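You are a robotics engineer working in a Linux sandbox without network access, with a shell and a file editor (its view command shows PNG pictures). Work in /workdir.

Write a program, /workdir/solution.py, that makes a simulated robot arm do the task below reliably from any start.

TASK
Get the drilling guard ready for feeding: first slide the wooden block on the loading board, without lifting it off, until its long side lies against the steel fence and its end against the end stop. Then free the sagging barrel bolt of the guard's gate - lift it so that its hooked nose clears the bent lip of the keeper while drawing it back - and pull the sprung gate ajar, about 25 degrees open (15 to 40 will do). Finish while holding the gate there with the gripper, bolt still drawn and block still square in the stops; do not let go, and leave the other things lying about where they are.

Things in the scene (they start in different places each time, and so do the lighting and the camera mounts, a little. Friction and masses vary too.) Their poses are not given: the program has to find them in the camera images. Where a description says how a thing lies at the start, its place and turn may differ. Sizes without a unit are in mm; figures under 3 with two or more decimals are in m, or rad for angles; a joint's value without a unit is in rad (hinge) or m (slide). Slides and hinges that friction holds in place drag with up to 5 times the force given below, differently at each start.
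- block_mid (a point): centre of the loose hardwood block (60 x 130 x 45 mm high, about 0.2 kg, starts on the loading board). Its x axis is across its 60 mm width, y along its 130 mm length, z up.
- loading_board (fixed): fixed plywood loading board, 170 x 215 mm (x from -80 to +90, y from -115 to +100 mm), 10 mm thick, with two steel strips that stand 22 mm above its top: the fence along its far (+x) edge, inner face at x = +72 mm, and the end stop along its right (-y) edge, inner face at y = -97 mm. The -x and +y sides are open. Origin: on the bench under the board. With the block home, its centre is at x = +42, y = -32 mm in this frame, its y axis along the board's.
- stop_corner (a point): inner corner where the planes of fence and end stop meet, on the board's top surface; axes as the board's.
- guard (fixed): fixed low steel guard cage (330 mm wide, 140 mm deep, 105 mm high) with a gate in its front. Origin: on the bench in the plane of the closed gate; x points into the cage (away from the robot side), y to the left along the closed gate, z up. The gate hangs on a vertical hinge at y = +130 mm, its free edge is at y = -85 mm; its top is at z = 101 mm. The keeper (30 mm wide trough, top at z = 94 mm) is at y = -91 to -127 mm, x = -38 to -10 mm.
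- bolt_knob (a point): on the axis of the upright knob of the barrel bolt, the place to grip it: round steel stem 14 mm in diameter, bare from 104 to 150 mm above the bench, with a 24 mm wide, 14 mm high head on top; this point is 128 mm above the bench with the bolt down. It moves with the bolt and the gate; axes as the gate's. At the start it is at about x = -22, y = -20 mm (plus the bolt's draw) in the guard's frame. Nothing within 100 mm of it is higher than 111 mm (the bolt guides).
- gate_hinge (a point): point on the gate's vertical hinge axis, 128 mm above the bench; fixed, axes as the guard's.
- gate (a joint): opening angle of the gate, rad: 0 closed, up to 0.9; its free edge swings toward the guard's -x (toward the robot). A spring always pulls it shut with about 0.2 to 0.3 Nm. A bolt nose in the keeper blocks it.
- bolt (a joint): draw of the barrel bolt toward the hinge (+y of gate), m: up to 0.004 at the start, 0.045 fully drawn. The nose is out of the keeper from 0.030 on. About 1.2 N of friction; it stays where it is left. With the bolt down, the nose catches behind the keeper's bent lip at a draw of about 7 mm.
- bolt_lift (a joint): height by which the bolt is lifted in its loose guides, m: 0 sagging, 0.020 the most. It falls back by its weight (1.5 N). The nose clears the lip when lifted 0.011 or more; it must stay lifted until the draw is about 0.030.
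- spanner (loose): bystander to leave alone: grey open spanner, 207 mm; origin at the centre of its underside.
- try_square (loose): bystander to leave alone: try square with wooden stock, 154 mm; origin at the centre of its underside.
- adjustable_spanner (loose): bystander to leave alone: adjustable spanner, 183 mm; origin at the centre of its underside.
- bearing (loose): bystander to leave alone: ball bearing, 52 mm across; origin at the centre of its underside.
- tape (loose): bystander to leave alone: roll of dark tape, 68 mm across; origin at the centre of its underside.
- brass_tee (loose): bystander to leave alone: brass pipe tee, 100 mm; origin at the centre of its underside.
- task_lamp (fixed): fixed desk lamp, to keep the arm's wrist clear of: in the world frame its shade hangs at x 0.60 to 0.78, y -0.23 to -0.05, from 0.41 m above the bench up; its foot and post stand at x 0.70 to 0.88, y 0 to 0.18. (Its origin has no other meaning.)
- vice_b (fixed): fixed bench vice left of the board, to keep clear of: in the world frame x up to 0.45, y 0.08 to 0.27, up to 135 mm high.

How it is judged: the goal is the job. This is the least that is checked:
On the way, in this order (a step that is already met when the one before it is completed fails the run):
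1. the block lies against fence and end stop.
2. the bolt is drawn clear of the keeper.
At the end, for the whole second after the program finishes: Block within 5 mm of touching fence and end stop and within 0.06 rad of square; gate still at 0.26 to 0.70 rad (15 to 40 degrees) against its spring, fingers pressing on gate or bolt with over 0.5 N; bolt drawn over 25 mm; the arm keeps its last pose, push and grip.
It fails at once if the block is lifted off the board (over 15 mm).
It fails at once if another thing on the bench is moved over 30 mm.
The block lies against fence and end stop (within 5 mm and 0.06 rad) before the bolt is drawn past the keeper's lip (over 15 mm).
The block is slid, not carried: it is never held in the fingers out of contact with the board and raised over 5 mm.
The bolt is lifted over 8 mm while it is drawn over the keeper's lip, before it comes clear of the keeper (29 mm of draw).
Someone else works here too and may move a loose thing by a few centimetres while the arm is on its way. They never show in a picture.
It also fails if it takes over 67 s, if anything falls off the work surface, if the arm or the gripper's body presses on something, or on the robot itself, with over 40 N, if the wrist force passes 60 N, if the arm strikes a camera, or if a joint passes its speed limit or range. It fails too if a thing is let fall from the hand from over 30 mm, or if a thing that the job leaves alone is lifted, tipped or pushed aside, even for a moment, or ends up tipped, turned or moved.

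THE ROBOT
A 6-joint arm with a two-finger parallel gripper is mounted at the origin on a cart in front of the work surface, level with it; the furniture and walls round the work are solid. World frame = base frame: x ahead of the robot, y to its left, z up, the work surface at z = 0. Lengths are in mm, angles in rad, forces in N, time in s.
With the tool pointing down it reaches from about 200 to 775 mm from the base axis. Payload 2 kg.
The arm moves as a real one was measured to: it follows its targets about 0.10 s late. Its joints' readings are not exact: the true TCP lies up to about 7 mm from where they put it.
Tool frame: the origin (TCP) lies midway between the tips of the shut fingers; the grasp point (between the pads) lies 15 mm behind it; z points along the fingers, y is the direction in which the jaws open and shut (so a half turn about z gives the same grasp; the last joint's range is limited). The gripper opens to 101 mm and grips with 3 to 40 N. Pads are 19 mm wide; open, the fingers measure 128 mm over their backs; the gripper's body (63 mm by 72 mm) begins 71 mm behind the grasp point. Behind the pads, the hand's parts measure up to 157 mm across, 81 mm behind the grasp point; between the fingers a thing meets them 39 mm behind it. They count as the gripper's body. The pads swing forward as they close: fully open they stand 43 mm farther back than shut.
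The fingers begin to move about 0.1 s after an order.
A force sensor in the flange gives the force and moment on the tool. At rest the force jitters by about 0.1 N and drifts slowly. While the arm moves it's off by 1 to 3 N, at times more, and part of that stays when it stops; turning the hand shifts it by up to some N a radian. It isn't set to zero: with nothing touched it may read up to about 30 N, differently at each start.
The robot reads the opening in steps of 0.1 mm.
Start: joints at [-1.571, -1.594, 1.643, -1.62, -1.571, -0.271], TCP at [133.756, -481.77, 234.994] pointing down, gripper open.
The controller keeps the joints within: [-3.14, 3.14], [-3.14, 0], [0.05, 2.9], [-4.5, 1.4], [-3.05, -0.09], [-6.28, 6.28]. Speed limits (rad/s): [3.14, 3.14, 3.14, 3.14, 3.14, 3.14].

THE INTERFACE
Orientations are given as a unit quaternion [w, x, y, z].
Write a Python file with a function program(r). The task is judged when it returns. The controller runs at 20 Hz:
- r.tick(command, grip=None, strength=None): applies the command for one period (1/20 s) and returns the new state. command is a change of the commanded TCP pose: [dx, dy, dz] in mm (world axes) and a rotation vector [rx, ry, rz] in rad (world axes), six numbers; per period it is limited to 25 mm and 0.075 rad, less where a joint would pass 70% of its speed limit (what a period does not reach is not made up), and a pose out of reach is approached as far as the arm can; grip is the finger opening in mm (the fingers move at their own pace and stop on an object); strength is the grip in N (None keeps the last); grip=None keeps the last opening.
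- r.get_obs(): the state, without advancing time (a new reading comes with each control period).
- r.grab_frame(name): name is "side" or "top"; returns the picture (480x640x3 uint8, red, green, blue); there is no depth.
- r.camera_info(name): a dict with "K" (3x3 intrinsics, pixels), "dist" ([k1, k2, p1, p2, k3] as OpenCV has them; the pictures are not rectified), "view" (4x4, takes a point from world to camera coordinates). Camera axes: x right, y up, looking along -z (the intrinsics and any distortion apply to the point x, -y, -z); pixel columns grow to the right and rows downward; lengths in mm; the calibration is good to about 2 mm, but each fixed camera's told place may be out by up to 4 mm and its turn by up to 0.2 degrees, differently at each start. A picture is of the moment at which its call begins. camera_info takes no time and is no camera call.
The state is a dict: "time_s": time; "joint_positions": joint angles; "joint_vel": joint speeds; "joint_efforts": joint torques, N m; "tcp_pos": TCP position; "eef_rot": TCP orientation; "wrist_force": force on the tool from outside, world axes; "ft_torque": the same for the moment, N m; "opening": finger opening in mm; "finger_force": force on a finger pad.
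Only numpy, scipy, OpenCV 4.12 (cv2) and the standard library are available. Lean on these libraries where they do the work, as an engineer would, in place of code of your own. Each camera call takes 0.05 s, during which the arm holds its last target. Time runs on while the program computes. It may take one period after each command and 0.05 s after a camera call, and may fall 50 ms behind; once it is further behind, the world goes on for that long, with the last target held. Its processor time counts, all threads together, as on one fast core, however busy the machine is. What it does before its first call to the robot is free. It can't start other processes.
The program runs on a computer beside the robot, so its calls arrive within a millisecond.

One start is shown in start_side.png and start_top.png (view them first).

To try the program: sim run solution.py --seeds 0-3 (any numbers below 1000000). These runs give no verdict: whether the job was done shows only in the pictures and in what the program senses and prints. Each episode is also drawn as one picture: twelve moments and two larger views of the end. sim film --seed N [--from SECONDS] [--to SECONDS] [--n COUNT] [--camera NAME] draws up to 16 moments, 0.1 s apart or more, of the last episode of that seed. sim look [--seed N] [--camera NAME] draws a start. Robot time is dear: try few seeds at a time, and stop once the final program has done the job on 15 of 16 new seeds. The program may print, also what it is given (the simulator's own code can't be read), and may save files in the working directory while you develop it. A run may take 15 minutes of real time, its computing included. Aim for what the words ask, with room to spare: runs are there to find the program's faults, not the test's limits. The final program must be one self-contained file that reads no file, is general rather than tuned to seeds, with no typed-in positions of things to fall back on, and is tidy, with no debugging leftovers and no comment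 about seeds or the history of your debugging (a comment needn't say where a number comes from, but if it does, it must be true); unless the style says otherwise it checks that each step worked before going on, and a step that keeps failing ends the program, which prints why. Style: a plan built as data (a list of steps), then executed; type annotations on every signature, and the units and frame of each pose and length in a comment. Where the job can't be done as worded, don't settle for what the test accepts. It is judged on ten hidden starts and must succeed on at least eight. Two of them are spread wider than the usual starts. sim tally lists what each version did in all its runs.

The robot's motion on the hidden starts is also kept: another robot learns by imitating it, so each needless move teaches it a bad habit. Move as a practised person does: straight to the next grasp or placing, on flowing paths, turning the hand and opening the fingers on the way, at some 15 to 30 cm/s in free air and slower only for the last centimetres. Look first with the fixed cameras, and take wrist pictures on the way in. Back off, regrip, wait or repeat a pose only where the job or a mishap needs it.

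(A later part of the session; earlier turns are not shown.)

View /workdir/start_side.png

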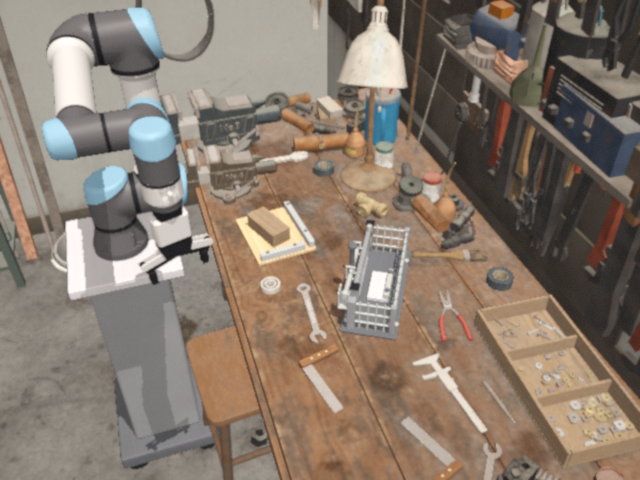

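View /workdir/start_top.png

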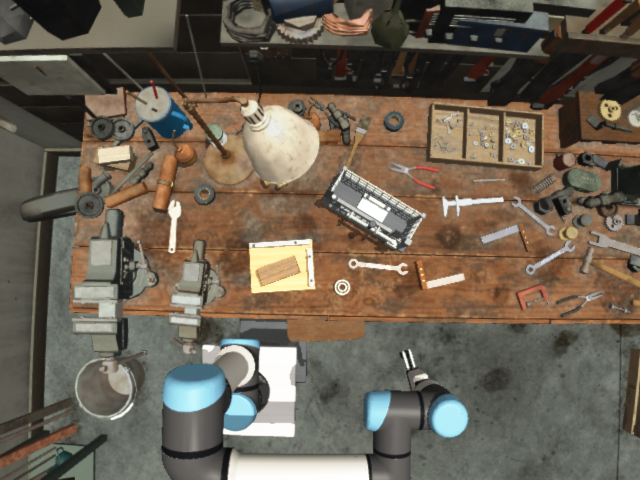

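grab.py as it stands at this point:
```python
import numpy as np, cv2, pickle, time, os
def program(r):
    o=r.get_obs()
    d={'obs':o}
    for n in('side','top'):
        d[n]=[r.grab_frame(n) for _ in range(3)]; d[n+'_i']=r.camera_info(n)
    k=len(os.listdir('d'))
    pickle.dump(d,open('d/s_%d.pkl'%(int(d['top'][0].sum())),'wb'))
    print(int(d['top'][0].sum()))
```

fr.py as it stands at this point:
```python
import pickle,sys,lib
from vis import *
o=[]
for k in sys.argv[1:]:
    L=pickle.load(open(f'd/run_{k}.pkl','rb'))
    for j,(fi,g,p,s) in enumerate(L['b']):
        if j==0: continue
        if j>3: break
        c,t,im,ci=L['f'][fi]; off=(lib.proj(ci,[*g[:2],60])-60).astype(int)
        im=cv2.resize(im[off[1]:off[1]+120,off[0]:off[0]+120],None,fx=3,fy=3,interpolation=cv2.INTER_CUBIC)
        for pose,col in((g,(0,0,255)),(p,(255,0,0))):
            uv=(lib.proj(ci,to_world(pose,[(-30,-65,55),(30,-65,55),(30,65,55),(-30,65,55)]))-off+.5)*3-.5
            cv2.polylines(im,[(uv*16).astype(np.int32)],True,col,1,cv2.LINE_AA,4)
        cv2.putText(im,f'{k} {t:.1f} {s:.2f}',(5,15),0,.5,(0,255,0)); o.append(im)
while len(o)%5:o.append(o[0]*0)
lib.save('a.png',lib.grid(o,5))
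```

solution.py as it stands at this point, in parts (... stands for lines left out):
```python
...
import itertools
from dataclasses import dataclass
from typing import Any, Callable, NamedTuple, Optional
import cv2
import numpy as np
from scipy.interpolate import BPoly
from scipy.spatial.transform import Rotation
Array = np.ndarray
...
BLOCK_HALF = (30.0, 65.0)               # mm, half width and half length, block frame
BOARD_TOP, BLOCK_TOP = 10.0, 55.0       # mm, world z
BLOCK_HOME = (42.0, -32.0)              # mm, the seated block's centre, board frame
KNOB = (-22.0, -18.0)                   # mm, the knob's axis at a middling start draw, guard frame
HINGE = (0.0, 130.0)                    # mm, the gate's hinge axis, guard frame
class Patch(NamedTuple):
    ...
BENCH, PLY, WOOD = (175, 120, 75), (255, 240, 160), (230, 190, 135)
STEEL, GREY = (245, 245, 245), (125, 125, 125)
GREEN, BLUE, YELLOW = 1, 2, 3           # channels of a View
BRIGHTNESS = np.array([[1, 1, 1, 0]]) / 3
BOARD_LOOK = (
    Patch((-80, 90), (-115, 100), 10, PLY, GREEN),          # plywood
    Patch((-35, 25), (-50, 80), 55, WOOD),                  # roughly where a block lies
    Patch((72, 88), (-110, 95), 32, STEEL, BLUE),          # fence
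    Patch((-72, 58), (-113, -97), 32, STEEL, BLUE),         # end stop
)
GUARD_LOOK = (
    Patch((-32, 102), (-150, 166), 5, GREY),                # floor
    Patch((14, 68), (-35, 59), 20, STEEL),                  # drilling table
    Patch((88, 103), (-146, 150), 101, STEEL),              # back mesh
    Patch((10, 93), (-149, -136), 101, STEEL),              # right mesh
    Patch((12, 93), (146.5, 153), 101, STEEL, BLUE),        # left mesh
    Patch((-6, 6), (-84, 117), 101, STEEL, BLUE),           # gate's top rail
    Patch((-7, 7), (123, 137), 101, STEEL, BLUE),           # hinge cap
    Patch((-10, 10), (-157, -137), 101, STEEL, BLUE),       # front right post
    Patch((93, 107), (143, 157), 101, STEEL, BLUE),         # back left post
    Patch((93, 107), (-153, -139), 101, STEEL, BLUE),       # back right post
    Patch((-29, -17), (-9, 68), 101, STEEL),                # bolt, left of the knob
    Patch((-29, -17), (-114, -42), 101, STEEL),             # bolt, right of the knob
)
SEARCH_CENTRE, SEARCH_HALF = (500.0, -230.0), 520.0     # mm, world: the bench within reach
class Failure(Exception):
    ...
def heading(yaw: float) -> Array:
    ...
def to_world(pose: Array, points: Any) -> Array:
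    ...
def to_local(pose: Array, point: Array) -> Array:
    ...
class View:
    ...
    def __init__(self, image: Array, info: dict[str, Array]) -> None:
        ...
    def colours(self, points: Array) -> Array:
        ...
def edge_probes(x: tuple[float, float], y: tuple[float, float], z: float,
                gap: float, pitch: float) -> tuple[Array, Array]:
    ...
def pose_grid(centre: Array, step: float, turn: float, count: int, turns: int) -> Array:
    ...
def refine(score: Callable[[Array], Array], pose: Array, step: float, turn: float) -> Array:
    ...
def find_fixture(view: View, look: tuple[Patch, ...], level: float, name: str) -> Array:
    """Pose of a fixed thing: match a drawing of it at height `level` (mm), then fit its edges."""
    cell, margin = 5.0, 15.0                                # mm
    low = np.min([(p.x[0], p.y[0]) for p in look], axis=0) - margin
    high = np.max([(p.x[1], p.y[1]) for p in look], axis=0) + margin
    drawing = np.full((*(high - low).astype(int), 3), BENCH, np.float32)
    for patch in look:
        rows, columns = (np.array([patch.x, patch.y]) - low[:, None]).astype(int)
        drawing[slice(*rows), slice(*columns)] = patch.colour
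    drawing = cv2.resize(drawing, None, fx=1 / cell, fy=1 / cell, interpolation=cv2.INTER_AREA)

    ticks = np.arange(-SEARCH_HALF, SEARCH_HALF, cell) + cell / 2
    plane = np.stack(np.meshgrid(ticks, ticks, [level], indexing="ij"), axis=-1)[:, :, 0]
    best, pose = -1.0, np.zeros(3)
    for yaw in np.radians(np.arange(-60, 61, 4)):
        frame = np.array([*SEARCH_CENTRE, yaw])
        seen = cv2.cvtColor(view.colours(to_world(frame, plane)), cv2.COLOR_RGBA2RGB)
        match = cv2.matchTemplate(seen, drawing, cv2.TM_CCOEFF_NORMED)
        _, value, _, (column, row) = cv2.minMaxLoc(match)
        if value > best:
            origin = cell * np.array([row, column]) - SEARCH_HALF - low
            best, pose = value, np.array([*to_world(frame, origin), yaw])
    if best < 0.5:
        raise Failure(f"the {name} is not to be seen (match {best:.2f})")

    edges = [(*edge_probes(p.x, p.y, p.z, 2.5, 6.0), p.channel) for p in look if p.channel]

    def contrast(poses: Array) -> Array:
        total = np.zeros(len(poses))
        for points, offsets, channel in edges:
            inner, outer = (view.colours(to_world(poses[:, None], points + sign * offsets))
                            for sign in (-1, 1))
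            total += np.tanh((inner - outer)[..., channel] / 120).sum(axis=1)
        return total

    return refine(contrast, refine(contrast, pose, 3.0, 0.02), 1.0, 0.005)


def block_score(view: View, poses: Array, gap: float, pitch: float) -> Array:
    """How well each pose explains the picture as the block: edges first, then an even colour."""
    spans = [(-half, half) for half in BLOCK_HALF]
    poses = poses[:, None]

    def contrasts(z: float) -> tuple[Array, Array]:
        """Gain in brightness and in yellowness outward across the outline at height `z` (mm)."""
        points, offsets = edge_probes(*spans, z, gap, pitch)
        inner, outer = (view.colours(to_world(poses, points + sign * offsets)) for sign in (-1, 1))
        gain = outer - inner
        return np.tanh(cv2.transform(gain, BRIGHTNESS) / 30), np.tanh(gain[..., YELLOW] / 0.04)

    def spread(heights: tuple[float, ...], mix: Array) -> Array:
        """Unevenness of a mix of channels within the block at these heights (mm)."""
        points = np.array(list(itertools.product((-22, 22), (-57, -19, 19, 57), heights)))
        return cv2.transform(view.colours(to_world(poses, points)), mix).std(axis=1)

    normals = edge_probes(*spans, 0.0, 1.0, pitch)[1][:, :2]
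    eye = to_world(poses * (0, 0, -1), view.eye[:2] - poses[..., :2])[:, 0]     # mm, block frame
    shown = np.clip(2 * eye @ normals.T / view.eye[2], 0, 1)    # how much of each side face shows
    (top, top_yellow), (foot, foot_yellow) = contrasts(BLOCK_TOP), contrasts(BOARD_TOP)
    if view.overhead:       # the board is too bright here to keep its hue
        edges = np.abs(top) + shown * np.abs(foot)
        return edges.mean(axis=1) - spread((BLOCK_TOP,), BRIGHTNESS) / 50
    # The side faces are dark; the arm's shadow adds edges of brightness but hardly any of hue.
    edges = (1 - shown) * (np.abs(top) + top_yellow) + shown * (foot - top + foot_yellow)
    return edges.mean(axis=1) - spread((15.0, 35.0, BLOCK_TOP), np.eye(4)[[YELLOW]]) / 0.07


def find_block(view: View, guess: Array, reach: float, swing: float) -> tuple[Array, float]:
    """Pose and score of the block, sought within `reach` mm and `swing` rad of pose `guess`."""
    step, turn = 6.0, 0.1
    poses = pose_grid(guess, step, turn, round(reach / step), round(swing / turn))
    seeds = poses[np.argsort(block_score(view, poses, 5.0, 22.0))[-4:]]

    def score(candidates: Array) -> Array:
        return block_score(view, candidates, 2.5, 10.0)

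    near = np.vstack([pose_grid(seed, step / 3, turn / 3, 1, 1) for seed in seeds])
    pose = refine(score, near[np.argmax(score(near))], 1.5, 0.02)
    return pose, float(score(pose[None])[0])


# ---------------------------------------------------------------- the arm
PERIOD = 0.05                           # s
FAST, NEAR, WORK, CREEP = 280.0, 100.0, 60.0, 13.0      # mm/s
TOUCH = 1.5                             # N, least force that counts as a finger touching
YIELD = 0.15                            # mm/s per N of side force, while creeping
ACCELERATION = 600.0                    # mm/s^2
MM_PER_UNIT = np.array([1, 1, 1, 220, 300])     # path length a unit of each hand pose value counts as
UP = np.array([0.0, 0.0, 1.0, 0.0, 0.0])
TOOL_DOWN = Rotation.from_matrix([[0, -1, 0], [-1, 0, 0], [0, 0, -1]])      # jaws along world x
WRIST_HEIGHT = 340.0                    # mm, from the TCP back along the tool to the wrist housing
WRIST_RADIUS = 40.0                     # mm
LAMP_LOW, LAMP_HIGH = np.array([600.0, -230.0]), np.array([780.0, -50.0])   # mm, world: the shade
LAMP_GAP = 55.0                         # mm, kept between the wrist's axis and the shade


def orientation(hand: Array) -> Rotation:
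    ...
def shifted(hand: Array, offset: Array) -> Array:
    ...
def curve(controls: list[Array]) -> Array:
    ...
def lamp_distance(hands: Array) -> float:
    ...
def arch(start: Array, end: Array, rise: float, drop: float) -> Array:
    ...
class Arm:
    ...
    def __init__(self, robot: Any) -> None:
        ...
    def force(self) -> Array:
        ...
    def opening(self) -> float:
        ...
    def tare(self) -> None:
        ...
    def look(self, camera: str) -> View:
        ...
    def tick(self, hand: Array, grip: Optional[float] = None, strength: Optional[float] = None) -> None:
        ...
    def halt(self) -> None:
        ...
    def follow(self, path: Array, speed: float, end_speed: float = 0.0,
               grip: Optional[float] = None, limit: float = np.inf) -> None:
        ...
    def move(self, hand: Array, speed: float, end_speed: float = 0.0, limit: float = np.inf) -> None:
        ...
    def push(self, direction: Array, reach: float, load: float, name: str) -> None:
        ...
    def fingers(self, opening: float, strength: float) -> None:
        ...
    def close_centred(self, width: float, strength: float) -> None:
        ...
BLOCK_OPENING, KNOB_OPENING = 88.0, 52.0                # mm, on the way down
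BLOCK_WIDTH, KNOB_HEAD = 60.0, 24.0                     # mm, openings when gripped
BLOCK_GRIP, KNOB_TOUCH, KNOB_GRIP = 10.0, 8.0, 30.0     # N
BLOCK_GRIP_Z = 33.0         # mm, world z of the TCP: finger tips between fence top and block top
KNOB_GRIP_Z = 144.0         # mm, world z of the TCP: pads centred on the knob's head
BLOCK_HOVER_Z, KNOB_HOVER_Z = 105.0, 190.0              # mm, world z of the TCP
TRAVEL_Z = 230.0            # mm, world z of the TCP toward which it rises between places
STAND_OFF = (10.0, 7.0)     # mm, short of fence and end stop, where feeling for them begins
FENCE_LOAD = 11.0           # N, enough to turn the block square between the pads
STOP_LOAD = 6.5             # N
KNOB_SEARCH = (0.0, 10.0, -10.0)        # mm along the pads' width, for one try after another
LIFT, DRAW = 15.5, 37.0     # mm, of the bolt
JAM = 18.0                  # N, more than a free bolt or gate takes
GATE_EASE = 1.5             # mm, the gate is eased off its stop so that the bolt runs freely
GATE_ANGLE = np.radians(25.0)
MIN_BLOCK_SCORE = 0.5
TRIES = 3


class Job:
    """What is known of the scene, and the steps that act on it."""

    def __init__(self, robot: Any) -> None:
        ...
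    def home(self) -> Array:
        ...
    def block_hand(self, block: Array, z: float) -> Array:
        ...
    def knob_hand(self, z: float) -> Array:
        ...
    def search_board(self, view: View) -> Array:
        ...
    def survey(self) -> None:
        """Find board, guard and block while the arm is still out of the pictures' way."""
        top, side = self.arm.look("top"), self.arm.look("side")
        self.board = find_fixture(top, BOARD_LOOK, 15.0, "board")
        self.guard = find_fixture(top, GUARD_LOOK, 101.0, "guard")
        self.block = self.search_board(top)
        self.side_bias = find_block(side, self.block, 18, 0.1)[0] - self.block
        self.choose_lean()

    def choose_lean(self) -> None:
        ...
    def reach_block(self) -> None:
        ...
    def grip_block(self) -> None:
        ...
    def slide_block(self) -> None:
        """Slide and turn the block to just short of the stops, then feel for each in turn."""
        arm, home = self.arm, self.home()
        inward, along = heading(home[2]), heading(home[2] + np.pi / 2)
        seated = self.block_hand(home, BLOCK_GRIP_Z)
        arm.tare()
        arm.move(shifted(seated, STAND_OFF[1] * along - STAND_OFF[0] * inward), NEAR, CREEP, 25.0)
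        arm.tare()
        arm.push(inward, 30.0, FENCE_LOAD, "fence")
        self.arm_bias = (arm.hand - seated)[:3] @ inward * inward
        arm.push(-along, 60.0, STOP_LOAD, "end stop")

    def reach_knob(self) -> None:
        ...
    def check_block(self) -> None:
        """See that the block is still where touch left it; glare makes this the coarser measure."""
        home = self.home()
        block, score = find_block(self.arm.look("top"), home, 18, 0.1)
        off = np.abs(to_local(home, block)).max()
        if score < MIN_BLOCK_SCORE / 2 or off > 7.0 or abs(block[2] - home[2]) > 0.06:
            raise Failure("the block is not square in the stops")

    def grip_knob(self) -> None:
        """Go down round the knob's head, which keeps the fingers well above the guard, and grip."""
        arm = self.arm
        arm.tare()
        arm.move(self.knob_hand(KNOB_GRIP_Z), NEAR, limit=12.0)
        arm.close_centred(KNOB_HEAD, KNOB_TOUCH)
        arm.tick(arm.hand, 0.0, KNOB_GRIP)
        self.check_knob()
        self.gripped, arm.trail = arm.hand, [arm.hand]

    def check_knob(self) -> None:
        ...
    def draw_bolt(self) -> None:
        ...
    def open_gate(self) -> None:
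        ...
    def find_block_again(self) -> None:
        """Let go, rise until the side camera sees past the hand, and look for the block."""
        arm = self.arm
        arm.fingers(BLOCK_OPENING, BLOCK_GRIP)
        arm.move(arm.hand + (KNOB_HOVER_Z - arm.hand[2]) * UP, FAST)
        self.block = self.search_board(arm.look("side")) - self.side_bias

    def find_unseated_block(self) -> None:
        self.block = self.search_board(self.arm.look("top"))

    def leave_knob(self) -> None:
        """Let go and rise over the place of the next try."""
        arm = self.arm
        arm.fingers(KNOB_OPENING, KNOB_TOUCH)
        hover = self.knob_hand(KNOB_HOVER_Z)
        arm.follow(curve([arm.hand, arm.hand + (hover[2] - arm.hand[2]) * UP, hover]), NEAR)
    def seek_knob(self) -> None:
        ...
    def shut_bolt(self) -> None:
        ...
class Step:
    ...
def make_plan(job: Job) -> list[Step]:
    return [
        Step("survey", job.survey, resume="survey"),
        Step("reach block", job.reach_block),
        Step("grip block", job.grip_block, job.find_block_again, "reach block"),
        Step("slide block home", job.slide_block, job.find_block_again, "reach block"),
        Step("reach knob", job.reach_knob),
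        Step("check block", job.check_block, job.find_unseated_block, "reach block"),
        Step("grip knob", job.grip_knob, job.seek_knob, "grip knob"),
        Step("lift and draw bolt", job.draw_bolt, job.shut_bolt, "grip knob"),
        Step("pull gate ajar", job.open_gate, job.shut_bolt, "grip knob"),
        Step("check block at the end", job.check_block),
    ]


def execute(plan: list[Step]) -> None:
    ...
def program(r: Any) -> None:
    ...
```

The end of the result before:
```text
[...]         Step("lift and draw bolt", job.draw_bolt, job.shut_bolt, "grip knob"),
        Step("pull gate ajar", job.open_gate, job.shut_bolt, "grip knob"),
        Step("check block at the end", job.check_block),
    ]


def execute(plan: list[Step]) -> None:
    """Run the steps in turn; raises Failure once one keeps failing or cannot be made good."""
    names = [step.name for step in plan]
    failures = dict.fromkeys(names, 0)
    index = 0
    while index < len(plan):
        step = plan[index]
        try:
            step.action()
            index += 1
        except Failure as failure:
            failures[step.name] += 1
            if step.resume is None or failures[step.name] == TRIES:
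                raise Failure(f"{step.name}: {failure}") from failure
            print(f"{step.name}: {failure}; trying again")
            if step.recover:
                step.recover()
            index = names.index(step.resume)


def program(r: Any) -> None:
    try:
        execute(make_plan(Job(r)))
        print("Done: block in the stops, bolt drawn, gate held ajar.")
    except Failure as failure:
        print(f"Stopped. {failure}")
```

```bash
cd /workdir; python3 - <<'E'
s=open('solution.py').read()
def rep(a,b):
    global s
    assert s.count(a)==1,a
    s=s.replace(a,b)
rep('''        self.block = self.search_board(top)
        self.side_bias = find_block(side, self.block, 18, 0.1)[0] - self.block
''','''        seen = self.search_board(side)
        block, score = find_block(top, seen, 18, 0.1)
        self.block = block if score > MIN_BLOCK_SCORE else seen
        self.side_bias = seen - self.block
''')
a=s.index('        """See that the block is still');b=s.index('    def grip_knob')
s=s[:a]+'''        """See that the block is still where touch left it; glare makes this the coarser measure."""
        home = self.home()
        block, score = find_block(self.arm.look("top"), home, 48, 0.3)
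        if score < MIN_BLOCK_SCORE:
            print("The top camera has no clear view of the block; it was felt against both stops.")
        elif np.abs(to_local(home, block)).max() > 7.0 or abs(block[2] - home[2]) > 0.06:
            self.block = block
            raise Failure("the block is not square in the stops")

'''+s[b:]
rep('''    def find_unseated_block(self) -> None:
        self.block = self.search_board(self.arm.look("top"))

''','')
rep('job.check_block, job.find_unseated_block, "reach block"','job.check_block, resume="reach block"')
rep("    seeds = poses","    rough = poses"); rep("pose_grid(seed, step / 3, turn / 3, 1, 1) for seed in seeds","pose_grid(centre, step / 3, turn / 3, 1, 1) for centre in rough")
rep("32, STEEL, BLUE),          # fence","32, STEEL, BLUE),           # fence")
rep('''        arm.move(shifted(seated, STAND_OFF[1] * along - STAND_OFF[0] * inward), NEAR, CREEP, 25.0)''','''        arm.move(shifted(seated, STAND_OFF[1] * along - STAND_OFF[0] * inward), NEAR, CREEP, JAM)''')
rep("more than a free bolt or gate takes","more than a free block, bolt or gate takes")
rep("GATE_ANGLE = np.radians(25.0)\n","GATE_ANGLE = np.radians(25.0)           # rad\n")
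rep("# path length a unit of each hand pose value counts as","# mm of path per mm or rad of a hand pose")
rep("UP = np.array([0.0, 0.0, 1.0, 0.0, 0.0])\n","UP = np.array([0.0, 0.0, 1.0, 0.0, 0.0])        # hand pose change of 1 mm along world z\n")
rep('''explains the picture as the block: edges first, then an even colour."""''','''explains the picture as the block: edges first, then an even colour.

    Edges are probed every `pitch` mm along them, `gap` mm to either side.
    """''')
open('solution.py','w').write(s)
E
cat > ts.py <<'E'
import pickle,glob,lib
from solution import *
np.set_printoptions(precision=2,suppress=True,linewidth=200)
S=[(d['top'][0],d['top_i'],d['side'][0],d['side_i'],None) for d in map(lib.load,(5,6,7,8))]
for f in sorted(glob.glob('d/run_*')):
    F=pickle.load(open(f,'rb'))['f']; S.append((*F[0][2:],*F[1][2:],F[-1] if F[-1][0]=='top' and len(F)>2 else None))
rng=np.random.default_rng(1)
def mod(im,ci,c,gain,sh):
    im=im.astype(float)*gain
    if sh:
        m=np.zeros(im.shape[:2],np.float32); u=lib.proj(ci,[*(c[:2]+rng.uniform(-60,60,2)),40])
        cv2.ellipse(m,(int(u[0]),int(u[1])),(30,13),rng.uniform(0,180),0,360,1,-1); im*=1-.42*cv2.GaussianBlur(m,(0,0),.8)[...,None]
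    return im.clip(0,255).astype(np.uint8)
def sv(t,ti,s,si):
    j=Job.__new__(Job); j.arm=type('A',(),{'look':lambda _,n:View(t,ti) if n=='top' else View(s,si)})(); j.survey(); return j
for t,ti,s,si,e in S:
    j=sv(t,ti,s,si); E=[];al=0
    for g,sh in((.65,0),(1.15,0),(1,1),(1,1),(1,1)):
        try: k=sv(mod(t,ti,j.block,g,sh),ti,mod(s,si,j.block,g,sh),si); E.append([*(k.block-j.block),*(k.board-j.board),*(k.guard-j.guard)])
        except Failure as x: print('  FAIL',g,sh,x)
        if e is not None:
            j.arm=type('A',(),{'look':lambda _,n:View(mod(e[2],e[3],j.home(),g,sh),e[3])})(); b=j.block
            try: j.check_block()
            except Failure: al+=1; print('  alarm',g,sh,j.block-j.home()); j.block=b
    print(to_local(j.board,j.block),j.side_bias,np.abs(E).max(0),al)
E
python3 ts.py | grep -v 'no clear'
```

```text
[-1.44 -6.55] [-3.1   7.78 -0.03] [3.33 7.7  0.03 0.15 0.15 0.   0.   0.3  0.  ] 0
[9.31 2.99] [ 4.23  3.22 -0.03] [4.73 4.57 0.02 0.15 0.15 0.   0.   0.1  0.  ] 0
[-12.39   6.53] [-4.83  2.23 -0.  ] [4.82 2.22 0.01 0.05 0.1  0.   0.   0.   0.  ] 0
[ 3.16 -4.22] [  3.77 -11.1    0.  ] [ 4.15 11.55  0.01  0.1   0.15  0.    0.15  0.    0.  ] 0
[-15.96   8.73] [ 5.77  8.   -0.04] [5.79 8.06 0.04 0.16 0.09 0.   0.   0.1  0.  ] 0
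[-19.09   9.86] [-13.1    5.78  -0.02] [13.53  6.15  0.03  0.3   0.45  0.    0.    0.    0.  ] 0
[-19.03  -5.5 ] [ 1.33 -2.   -0.04] [3.33 3.12 0.04 0.1  0.15 0.   0.   0.   0.  ] 0
[-27.4   -9.93] [-5.4   0.6  -0.03] [5.17 0.83 0.04 0.   0.15 0.   0.   0.05 0.  ] 0
[-17.66   9.66] [-5.4   1.47 -0.02] [6.2  0.87 0.02 0.15 0.   0.   0.   0.   0.  ] 0
  alarm 1 1 [-3.12 -6.6   0.03]
[-2.81  3.88] [-1.4   8.38 -0.01] [1.92 7.93 0.01 0.15 0.15 0.   0.15 0.15 0.  ] 1
[-2.9  15.72] [ 0.23 -4.88 -0.04] [0.61 5.25 0.03 0.15 0.2  0.   0.   0.   0.  ] 0
[-15.28  21.76] [-5.4  -2.82  0.01] [5.48 4.4  0.02 0.2  0.1  0.   0.   0.   0.  ] 0
  FAIL 1 1 the board is not to be seen (match 0.49)
[-2.07  4.39] [0.38 0.   0.01] [4.43 5.79 0.03 0.05 0.09 0.   0.15 0.05 0.  ] 0
[ 1.31 -1.42] [-4.67 -5.32  0.  ] [5.42 5.07 0.02 0.15 0.19 0.   0.15 0.15 0.  ] 0
[-16.79  13.58] [-0.38  8.38  0.02] [ 0.36 10.02  0.02  0.3   0.25  0.    0.    0.1   0.  ] 0
[3.06 8.41] [ 2.6  -8.38 -0.04] [4.   8.5  0.04 0.15 0.15 0.   0.15 0.15 0.  ] 0
```

```bash
cd /workdir; python3 - <<'E'
s=open('solution.py').read()
def rep(a,b):
    global s
    assert s.count(a)==1,a
    s=s.replace(a,b)
rep("if best < 0.5:","if best < 0.4:")
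rep('''        if score < MIN_BLOCK_SCORE:
            print(''','''        gaps = to_local(home, block) * (-1, 1)              # mm, to fence and end stop
        if score < MIN_BLOCK_SCORE:
            print(''')
rep("np.abs(to_local(home, block)).max() > 7.0","gaps.max() > 7.0")
open('solution.py','w').write(s)
E
sim run solution.py --seeds 100-107 | tee f1.txt | grep -v 'printed\|drawn'
```

```text
seed 100: ran (15.98 s, 0.48 s of it while the program computed)
  peaks (forces smoothed over 0.04 s; joint_speed as a share of its limit): {'wrist_N': 28.13, 'joint_speed': 0.4}
seed 101: ran (14.98 s, 0.43 s of it while the program computed)
  peaks (forces smoothed over 0.04 s; joint_speed as a share of its limit): {'wrist_N': 23.0, 'joint_speed': 0.38}
seed 102: ran (14.22 s, 0.53 s of it while the program computed)
  peaks (forces smoothed over 0.04 s; joint_speed as a share of its limit): {'wrist_N': 29.01, 'joint_speed': 0.27}
seed 103: ran (22.79 s, 0.54 s of it while the program computed)
  peaks (forces smoothed over 0.04 s; joint_speed as a share of its limit): {'wrist_N': 23.29, 'joint_speed': 0.39}
    check block: the block is not square in the stops; trying again
seed 104: ran (15.17 s, 0.52 s of it while the program computed)
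  peaks (forces smoothed over 0.04 s; joint_speed as a share of its limit): {'wrist_N': 28.33, 'joint_speed': 0.29}
seed 105: ran (15.18 s, 0.68 s of it while the program computed)
  peaks (forces smoothed over 0.04 s; joint_speed as a share of its limit): {'wrist_N': 25.59, 'joint_speed': 0.39}
seed 106: ran (12.34 s, 0.74 s of it while the program computed)
  peaks (forces smoothed over 0.04 s; joint_speed as a share of its limit): {'wrist_N': 24.94, 'joint_speed': 0.3}
    Stopped. reach knob: there is no way past the lamp
seed 107: ran (15.08 s, 0.53 s of it while the program computed)
  peaks (forces smoothed over 0.04 s; joint_speed as a share of its limit): {'wrist_N': 22.78, 'joint_speed': 0.42}
8 run
```

```bash
cd /workdir; cat solution.py dbg.py > dev.py; sim run dev.py --seeds 103,106 | tee o.txt; sed -i 's/if j>3: break/if j>5: break/' fr.py; python3 fr.py $(grep ' log ' o.txt | awk '{print $2}')
```

View /workdir/a.png

```text
seed 103: ran (30.94 s, 0.49 s of it while the program computed)
  peaks (forces smoothed over 0.04 s; joint_speed as a share of its limit): {'wrist_N': 23.31, 'joint_speed': 0.39}
  printed:
       blk [  0.   -11.55   0.07] 1.48
       blk [10.38 -7.1   0.04] 0.72
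    survey t=0.0 board [499.35 -82.53   0.18] guard [ 504.69 -411.45   -0.08] blk [  6.82 -15.22] lean 2
    reach_block t=3.0 
       blk [ 0.6  0.  -0. ] 1.26
    grip_block t=4.2  F [-1.45 -0.5   2.43] Fmax [1.45 0.94 2.54] op 59.8
    slide_block t=6.6 bias [0.34 0.06 0.  ] rel [-0.08 -3.64] F [-3.04  8.14  4.36] Fmax [16.37  8.14 11.6 ] op 59.8
    reach_knob t=9.3 
       blk [-1.62 -2.    0.06] 0.81
    check block: the block is not square in the stops; trying again
    reach_block t=11.4 
       blk [ 5.77 -2.   -0.06] 0.92
    grip_block t=12.6  F [-0.69 -0.2   4.98] Fmax [5.97 2.32 6.55] op 60.6
    slide_block t=14.8 bias [0.35 0.06 0.  ] rel [-0.07 -3.74] F [-3.95  9.85  5.21] Fmax [17.7   9.85 15.43] op 59.8
    reach_knob t=17.5 
       blk [-1.6  -1.78  0.06] 0.81
    check block: the block is not square in the stops; trying again
    reach_block t=19.6 
       blk [ 5.77 -2.   -0.06] 0.93
    grip_block t=20.8  F [-0.15  1.34  3.5 ] Fmax [5.75 2.06 5.53] op 60.6
    slide_block t=23.0 bias [0.36 0.07 0.  ] rel [-0.1  -3.59] F [-4.44 11.1   5.41] Fmax [18.94 11.1  14.89] op 59.8
    reach_knob t=25.7 
       blk [-1.73 -1.85  0.06] 0.81
    grip_knob t=27.3 off [ 0.   -9.09] F [-1.07  1.34  3.6 ] Fmax [1.07 2.57 3.6 ] op 22.0
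    draw_bolt t=28.3  F [ 3.59 -2.24 -1.87] Fmax [3.59 3.02 2.97] op 22.0
    open_gate t=29.6  F [ 4.27 -4.18 -1.95] Fmax [4.61 5.1  2.13] op 22.0
       blk [-1.77 -2.    0.06] 0.81
    Stopped. check block at the end: the block is not square in the stops
    log 104002660
seed 106: ran (12.26 s, 0.66 s of it while the program computed)
  peaks (forces smoothed over 0.04 s; joint_speed as a share of its limit): {'wrist_N': 24.95, 'joint_speed': 0.3}
  printed:
       blk [  6.   -20.75  -0.21] 0.85
       blk [ -4.88 -17.1    0.06] 0.41
    survey t=0.0 board [552.6  -21.    -0.02] guard [ 522.9  -390.96   -0.18] blk [  6.39 -15.63] lean 10
    reach_block t=3.5 
       blk [ -6.9  -32.62  -0.02] 0.91
    grip_block t=4.8  F [-1.03 -0.81  3.92] Fmax [1.71 1.98 4.12] op 60.0
    slide_block t=10.7 bias [ 5.62 -0.11  0.  ] rel [  5.14 -40.45] F [-0.52 10.32  2.39] Fmax [18.1  10.32 13.96] op 59.8
    reach_knob t=11.0 
    Stopped. reach knob: there is no way past the lamp
    log 106266220
seed 103 drawn, picture: /workdir/pics/film_57_103.png
seed 106 drawn, picture: /workdir/pics/film_57_106.png
2 run
```

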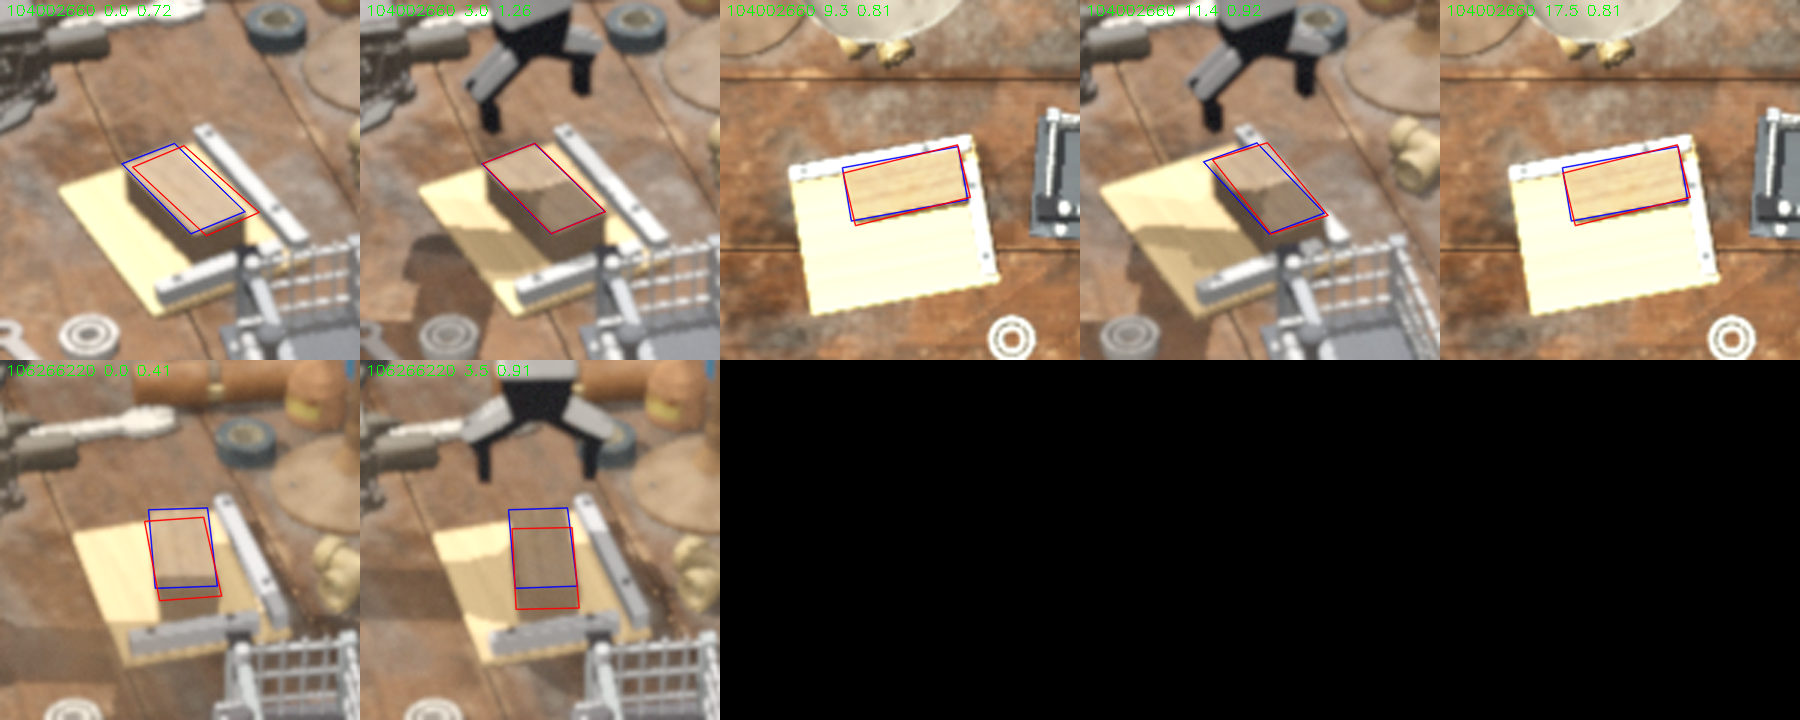

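```bash
cd /workdir; cat > z.py <<'E'
import pickle,lib
from solution import *
o=[]
for k,b,fs in((104002660,np.array([499.35,-82.53,.18]),(0,1,3)),(106266220,np.array([552.6,-21,-.02]),(0,1,2))):
    L=pickle.load(open(f'd/run_{k}.pkl','rb')); b=find_fixture(View(*L['f'][0][2:]),BOARD_LOOK,15,'');print(b)
    for fi in fs:
        c,t,im,ci=L['f'][fi]; off=(lib.proj(ci,[*b[:2],30])-50).astype(int)
        im=cv2.resize(im[off[1]:off[1]+100,off[0]:off[0]+100],None,fx=6,fy=6,interpolation=cv2.INTER_CUBIC)
        if c=='top':
          for p in BOARD_LOOK:
            if p.channel:
                uv=(lib.proj(ci,to_world(b,[(p.x[0],p.y[0],p.z),(p.x[1],p.y[0],p.z),(p.x[1],p.y[1],p.z),(p.x[0],p.y[1],p.z)]))-off+.5)*6-.5
                cv2.polylines(im,[(uv*16).astype(np.int32)],True,(0,0,255),1,cv2.LINE_AA,4)
        o.append(im)
lib.save('a.png',lib.grid(o,3))
E
python3 z.py
```

View /workdir/a.png

```text
[ 4.99347233e+02 -8.25312472e+01  1.82189510e-01]
[ 5.526e+02 -2.100e+01 -1.875e-02]
```

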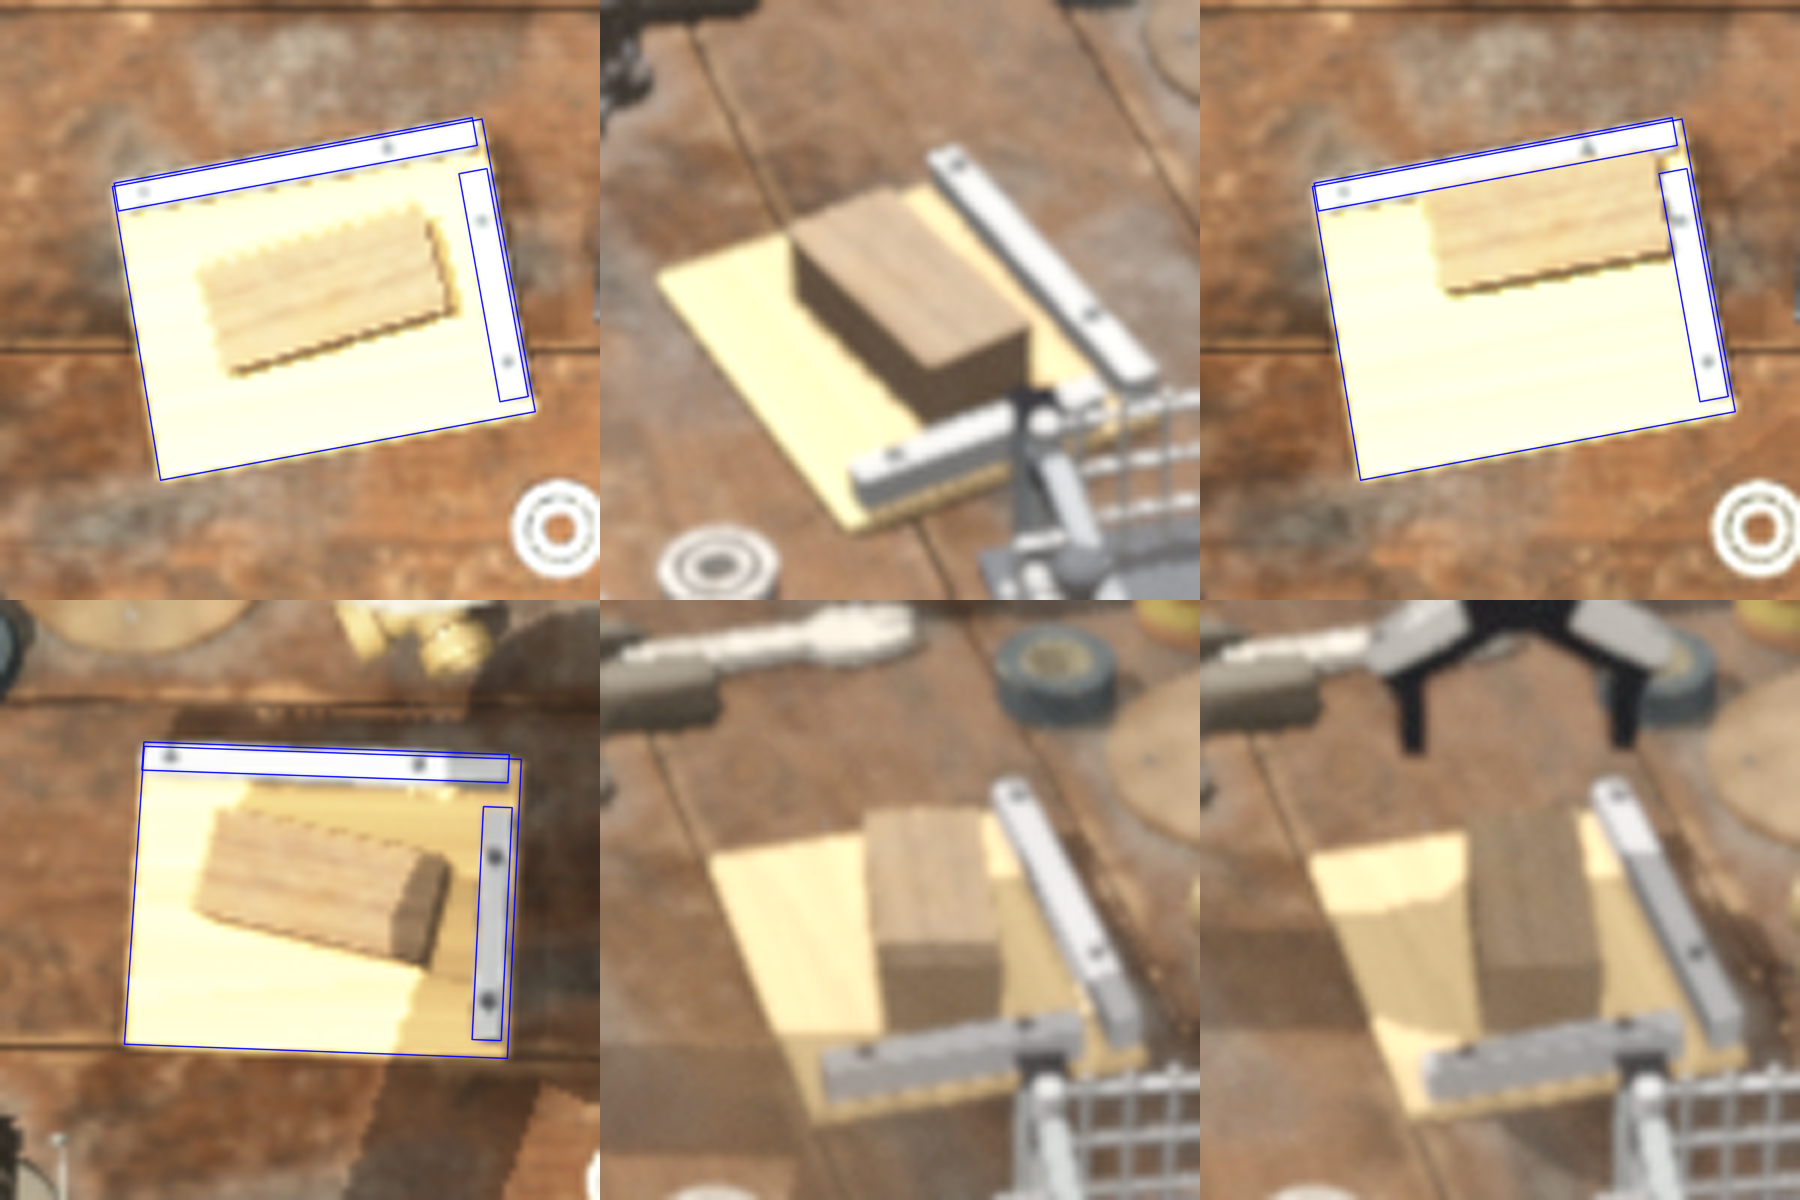

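```bash
cd /workdir; sim run grab.py --seeds 20-39 | grep -c ran; cp solution.py v1.py; python3 - <<'E'
s=open('solution.py').read()
def rep(a,b):
    global s
    assert s.count(a)==1,a
    s=s.replace(a,b)
rep('''        gain = outer - inner
        return np.tanh(cv2.transform(gain, BRIGHTNESS) / 30), np.tanh(gain[..., YELLOW] / 0.04)
''','''        gain = outer - inner
        relative = cv2.transform(gain, BRIGHTNESS) / cv2.transform(outer + inner + 1, BRIGHTNESS)
        return np.tanh(relative / 0.07), np.tanh(gain[..., YELLOW] / 0.04)
''')
rep('''        edges = np.abs(top) + shown * np.abs(foot)
        return edges.mean(axis=1) - spread((BLOCK_TOP,), BRIGHTNESS) / 50
''','''        edges = np.where(shown > 0.05, foot, np.abs(top))
        return edges.mean(axis=1) - 0.25 * np.tanh(spread((BLOCK_TOP,), BRIGHTNESS) / 20)
''')
rep('''    spans = [(-half, half) for half in BLOCK_HALF]
''','''    glare = 1.0 if view.overhead else 0.0                   # mm, that bright surroundings eat away
    spans = [(glare - half, half - glare) for half in BLOCK_HALF]
''')
open('solution.py','w').write(s)
E
cat > te.py <<'E'
import pickle,glob,lib
from solution import *
np.set_printoptions(precision=2,suppress=True,linewidth=220)
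S=[]
for f in sorted(glob.glob('d/s_*'))+[f'd/{i}.pkl' for i in(5,6,7,8)]:
    d=pickle.load(open(f,'rb')); S.append((f,(d['top'][0],d['top_i']),(d['side'][0],d['side_i']),None,None))
for f in sorted(glob.glob('d/run_*')):
    F=pickle.load(open(f,'rb'))['f']; S.append((f,F[0][2:],F[1][2:],F[2][2:],F[-1][2:] if F[-1][0]=='top' and len(F)>3 else None))
rng=np.random.default_rng(0);o=[]
for f,t,s,h,e in S:
    T,V=View(*t),View(*s); b=find_fixture(T,BOARD_LOOK,15,'');g=find_fixture(T,GUARD_LOOK,101,''); m=np.array([*to_world(b,(0,5)),b[2]])
    kt,st=find_block(T,m,60,.8);ks,ss=find_block(V,m,60,.8)
    x=f'{f[2:]:18s} top {to_local(b,kt)} {st:.2f} side-top {ks-kt} {ss:.2f}'
    if h is not None:
        H=View(*h); kh,sh=find_block(H,ks,54,.5); s0=block_score(H,pose_grid(ks,2,.02,2,1),2.5,10).max()
        G=[sh-block_score(H,pose_grid(ks+d,2,.02,2,1),2.5,10).max() for d in [np.append(20*heading(ks[2]+a)[:2],0) for a in (0,np.pi,np.pi/2,-np.pi/2)]]
        x+=f' | hover {kh-ks} {sh:.2f} gain {sh-s0:.2f} moved {np.array(G)}'
    if e is not None:
        hm=np.array([*to_world(b,BLOCK_HOME),b[2]]);k,sc=find_block(View(*e),hm,48,.3); x+=f' | end {to_local(hm,k)} {k[2]-hm[2]:.3f} {sc:.2f}'
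    print(x)
    if h is None:
        im=cv2.resize(t[0][150:320,210:460],None,fx=1.5,fy=1.5,interpolation=cv2.INTER_CUBIC)
        for pose,p in [(b,BOARD_LOOK[0]),(kt,Patch((-30,30),(-65,65),55,0)),(g,GUARD_LOOK[5]),(g,GUARD_LOOK[4]),(g,Patch((-34,-10),(-30,-6),164,0))]:
            uv=(lib.proj(t[1],to_world(pose,[(p.x[0],p.y[0],p.z),(p.x[1],p.y[0],p.z),(p.x[1],p.y[1],p.z),(p.x[0],p.y[1],p.z)]))-(210,150)+.5)*1.5-.5
            cv2.polylines(im,[(uv*16).astype(np.int32)],True,(0,0,255),1,cv2.LINE_AA,4)
        o.append(im)
lib.save('a.png',lib.grid(o[:20],4))
E
python3 te.py
```

View /workdir/a.png

```text
20
s_101084860.pkl    top [-5.53 -1.31] 0.74 side-top [-12.6   -9.78  -0.03] 1.45
s_101457491.pkl    top [-6.43 23.74] 0.76 side-top [ 1.2  -3.65 -0.01] 1.27
s_101848967.pkl    top [-11.55   7.87] 0.49 side-top [ 9.77  1.42 -0.02] 1.39
s_103091826.pkl    top [-5.24 -9.9 ] 0.84 side-top [4.88 6.38 0.01] 1.14
s_103527747.pkl    top [-1.5 11.2] 0.65 side-top [-9.17 -8.6   0.01] 1.29
s_103732781.pkl    top [-15.25  19.11] 0.73 side-top [-2.   -3.5  -0.02] 1.55
s_104006645.pkl    top [-21.39   1.51] 0.76 side-top [ 2.02 -3.88 -0.02] 1.03
s_104161531.pkl    top [-26.2   14.99] 0.73 side-top [ 4.88  1.1  -0.  ] 1.45
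s_104417210.pkl    top [-26.92   3.66] 0.65 side-top [-1.5  -0.22 -0.01] 1.34
s_104627971.pkl    top [-19.54  -6.38] 0.77 side-top [-1.55 -4.73 -0.02] 1.38
s_108037465.pkl    top [-7.02  9.31] 0.68 side-top [-2.3   5.77 -0.04] 1.37
s_109990272.pkl    top [-22.31 -12.48] 0.55 side-top [ 8.   11.62  0.01] 1.19
s_90428864.pkl     top [-31.12   4.18] 0.86 side-top [-3.55  3.62  0.02] 1.23
s_91322142.pkl     top [-0.71 11.19] 0.58 side-top [-0.07 -1.05  0.04] 1.32
s_91712868.pkl     top [-5.79 -0.11] 0.62 side-top [  2.88 -15.47  -0.03] 1.20
s_93796482.pkl     top [-10.99  -4.08] 0.71 side-top [ 4.6   0.52 -0.03] 1.35
s_94947076.pkl     top [-22.06   7.76] 0.81 side-top [-2.15 -4.95  0.01] 1.40
s_95413089.pkl     top [-11.3   -3.76] 0.76 side-top [ 1.77  0.95 -0.  ] 1.28
s_96948921.pkl     top [ -3.55 -22.28] 0.58 side-top [ 0.95 -0.9   0.01] 1.10
s_97555281.pkl     top [1.26 8.57] 0.84 side-top [ 4.07  3.78 -0.02] 1.31
5.pkl              top [-2.49 -5.7 ] 0.73 side-top [-2.    6.98 -0.04] 1.43
6.pkl              top [8.2  1.94] 0.75 side-top [ 5.4   4.95 -0.02] 1.16
7.pkl              top [-12.23   7.53] 0.78 side-top [-5.12  1.7  -0.  ] 1.56
8.pkl              top [ 5.19 -5.25] 0.72 side-top [  1.62 -10.38  -0.  ] 1.40
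run_101747338.pkl  top [-15.78   8.21] 0.70 side-top [ 5.73  8.55 -0.03] 1.20 | hover [-0.23  0.    0.01] 1.20 gain 0.00 moved [1.37 1.33 0.45 0.32] | end [-1.31 -0.55] 0.006 0.84
run_101940701.pkl  top [-19.92   9.74] 0.78 side-top [-12.3    6.    -0.03] 1.38 | hover [-0.23  0.22  0.01] 1.33 gain 0.00 moved [1.34 1.49 0.53 0.71] | end [-2.04 -0.17] 0.000 0.81
run_103398480.pkl  top [-18.    -3.24] 0.72 side-top [ 0.4  -4.08 -0.03] 1.15 | hover [ 0.6  -0.75  0.05] 1.07 gain 0.03 moved [0.88 1.21 0.46 0.44] | end [-2.06 -1.31] 0.006 0.82
run_103444625.pkl  top [-26.54  -8.67] 0.73 side-top [-6.52 -0.12 -0.04] 1.39 | hover [ 0.23 -0.23  0.01] 1.18 gain 0.00 moved [1.6  1.55 0.4  0.41] | end [-2.74  0.67] 0.015 0.80
run_104002660.pkl  top [  5.95 -15.14] 0.64 side-top [-9.5   8.12 -0.03] 1.52 | hover [ 0.6  -0.82 -0.  ] 1.44 gain 0.01 moved [1.21 1.69 0.47 0.59] | end [-1.19 -2.73] 0.007 0.74
run_104332639.pkl  top [-17.58   9.57] 0.66 side-top [-5.48  1.57 -0.02] 1.24 | hover [ 0.38  0.38 -0.  ] 0.88 gain 0.00 moved [0.7  0.79 0.39 0.31] | end [-1.34  1.32] 0.015 0.84
run_104399778.pkl  top [-2.52  2.97] 0.74 side-top [-1.35  9.63 -0.01] 1.38 | hover [1.4  2.38 0.01] 1.33 gain 0.01 moved [1.3  1.54 0.41 0.39] | end [-1.01 -2.02] 0.015 0.72
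run_105782523.pkl  top [-50.79  23.6 ] 0.54 side-top [ 45.4  -23.25  -0.28] 1.40 | hover [-0.38  0.95 -0.01] 1.21 gain 0.01 moved [1.32 1.27 0.38 0.51] | end [-2.66  1.68] 0.012 0.75
run_105841810.pkl  top [-14.51  19.27] 0.73 side-top [-5.33 -0.42  0.01] 1.24 | hover [ 0.9   5.   -0.01] 0.96 gain 0.01 moved [0.88 1.01 0.27 0.28] | end [-2.05 -2.56] 0.019 0.80
run_106170839.pkl  top [-2.6   4.35] 0.55 side-top [1.05 0.08 0.02] 1.36 | hover [-0.38 -0.38 -0.  ] 1.26 gain 0.00 moved [1.45 1.37 0.46 0.47] | end [-1.27 -0.51] 0.028 0.78
run_106266220.pkl  top [  6.92 -12.05] 0.51 side-top [-0.6  -3.58 -0.03] 0.93 | hover [ 0.6  -0.35 -0.01] 0.97 gain 0.01 moved [0.94 1.28 0.21 0.04]
run_108023044.pkl  top [-1.93 -0.9 ] 0.85 side-top [-1.55 -5.1  -0.01] 1.32 | hover [ 0.   -1.05  0.01] 1.13 gain 0.00 moved [1.08 1.15 0.46 0.54] | end [ 1.11 -0.2 ] -0.005 0.86
run_111851822.pkl  top [-14.89  15.14] 0.79 side-top [-2.75  7.17  0.01] 1.11 | hover [-0.23  0.38  0.  ] 1.02 gain 0.00 moved [0.93 0.92 0.37 0.38] | end [-1.12  1.15] 0.006 0.84
run_99570429.pkl   top [ 1.42 10.22] 0.83 side-top [ 4.38 -9.4  -0.03] 1.62 | hover [ 0.   -0.15  0.02] 1.44 gain 0.00 moved [1.43 1.54 0.46 0.68] | end [-1.12  1.41] 0.010 0.81
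```

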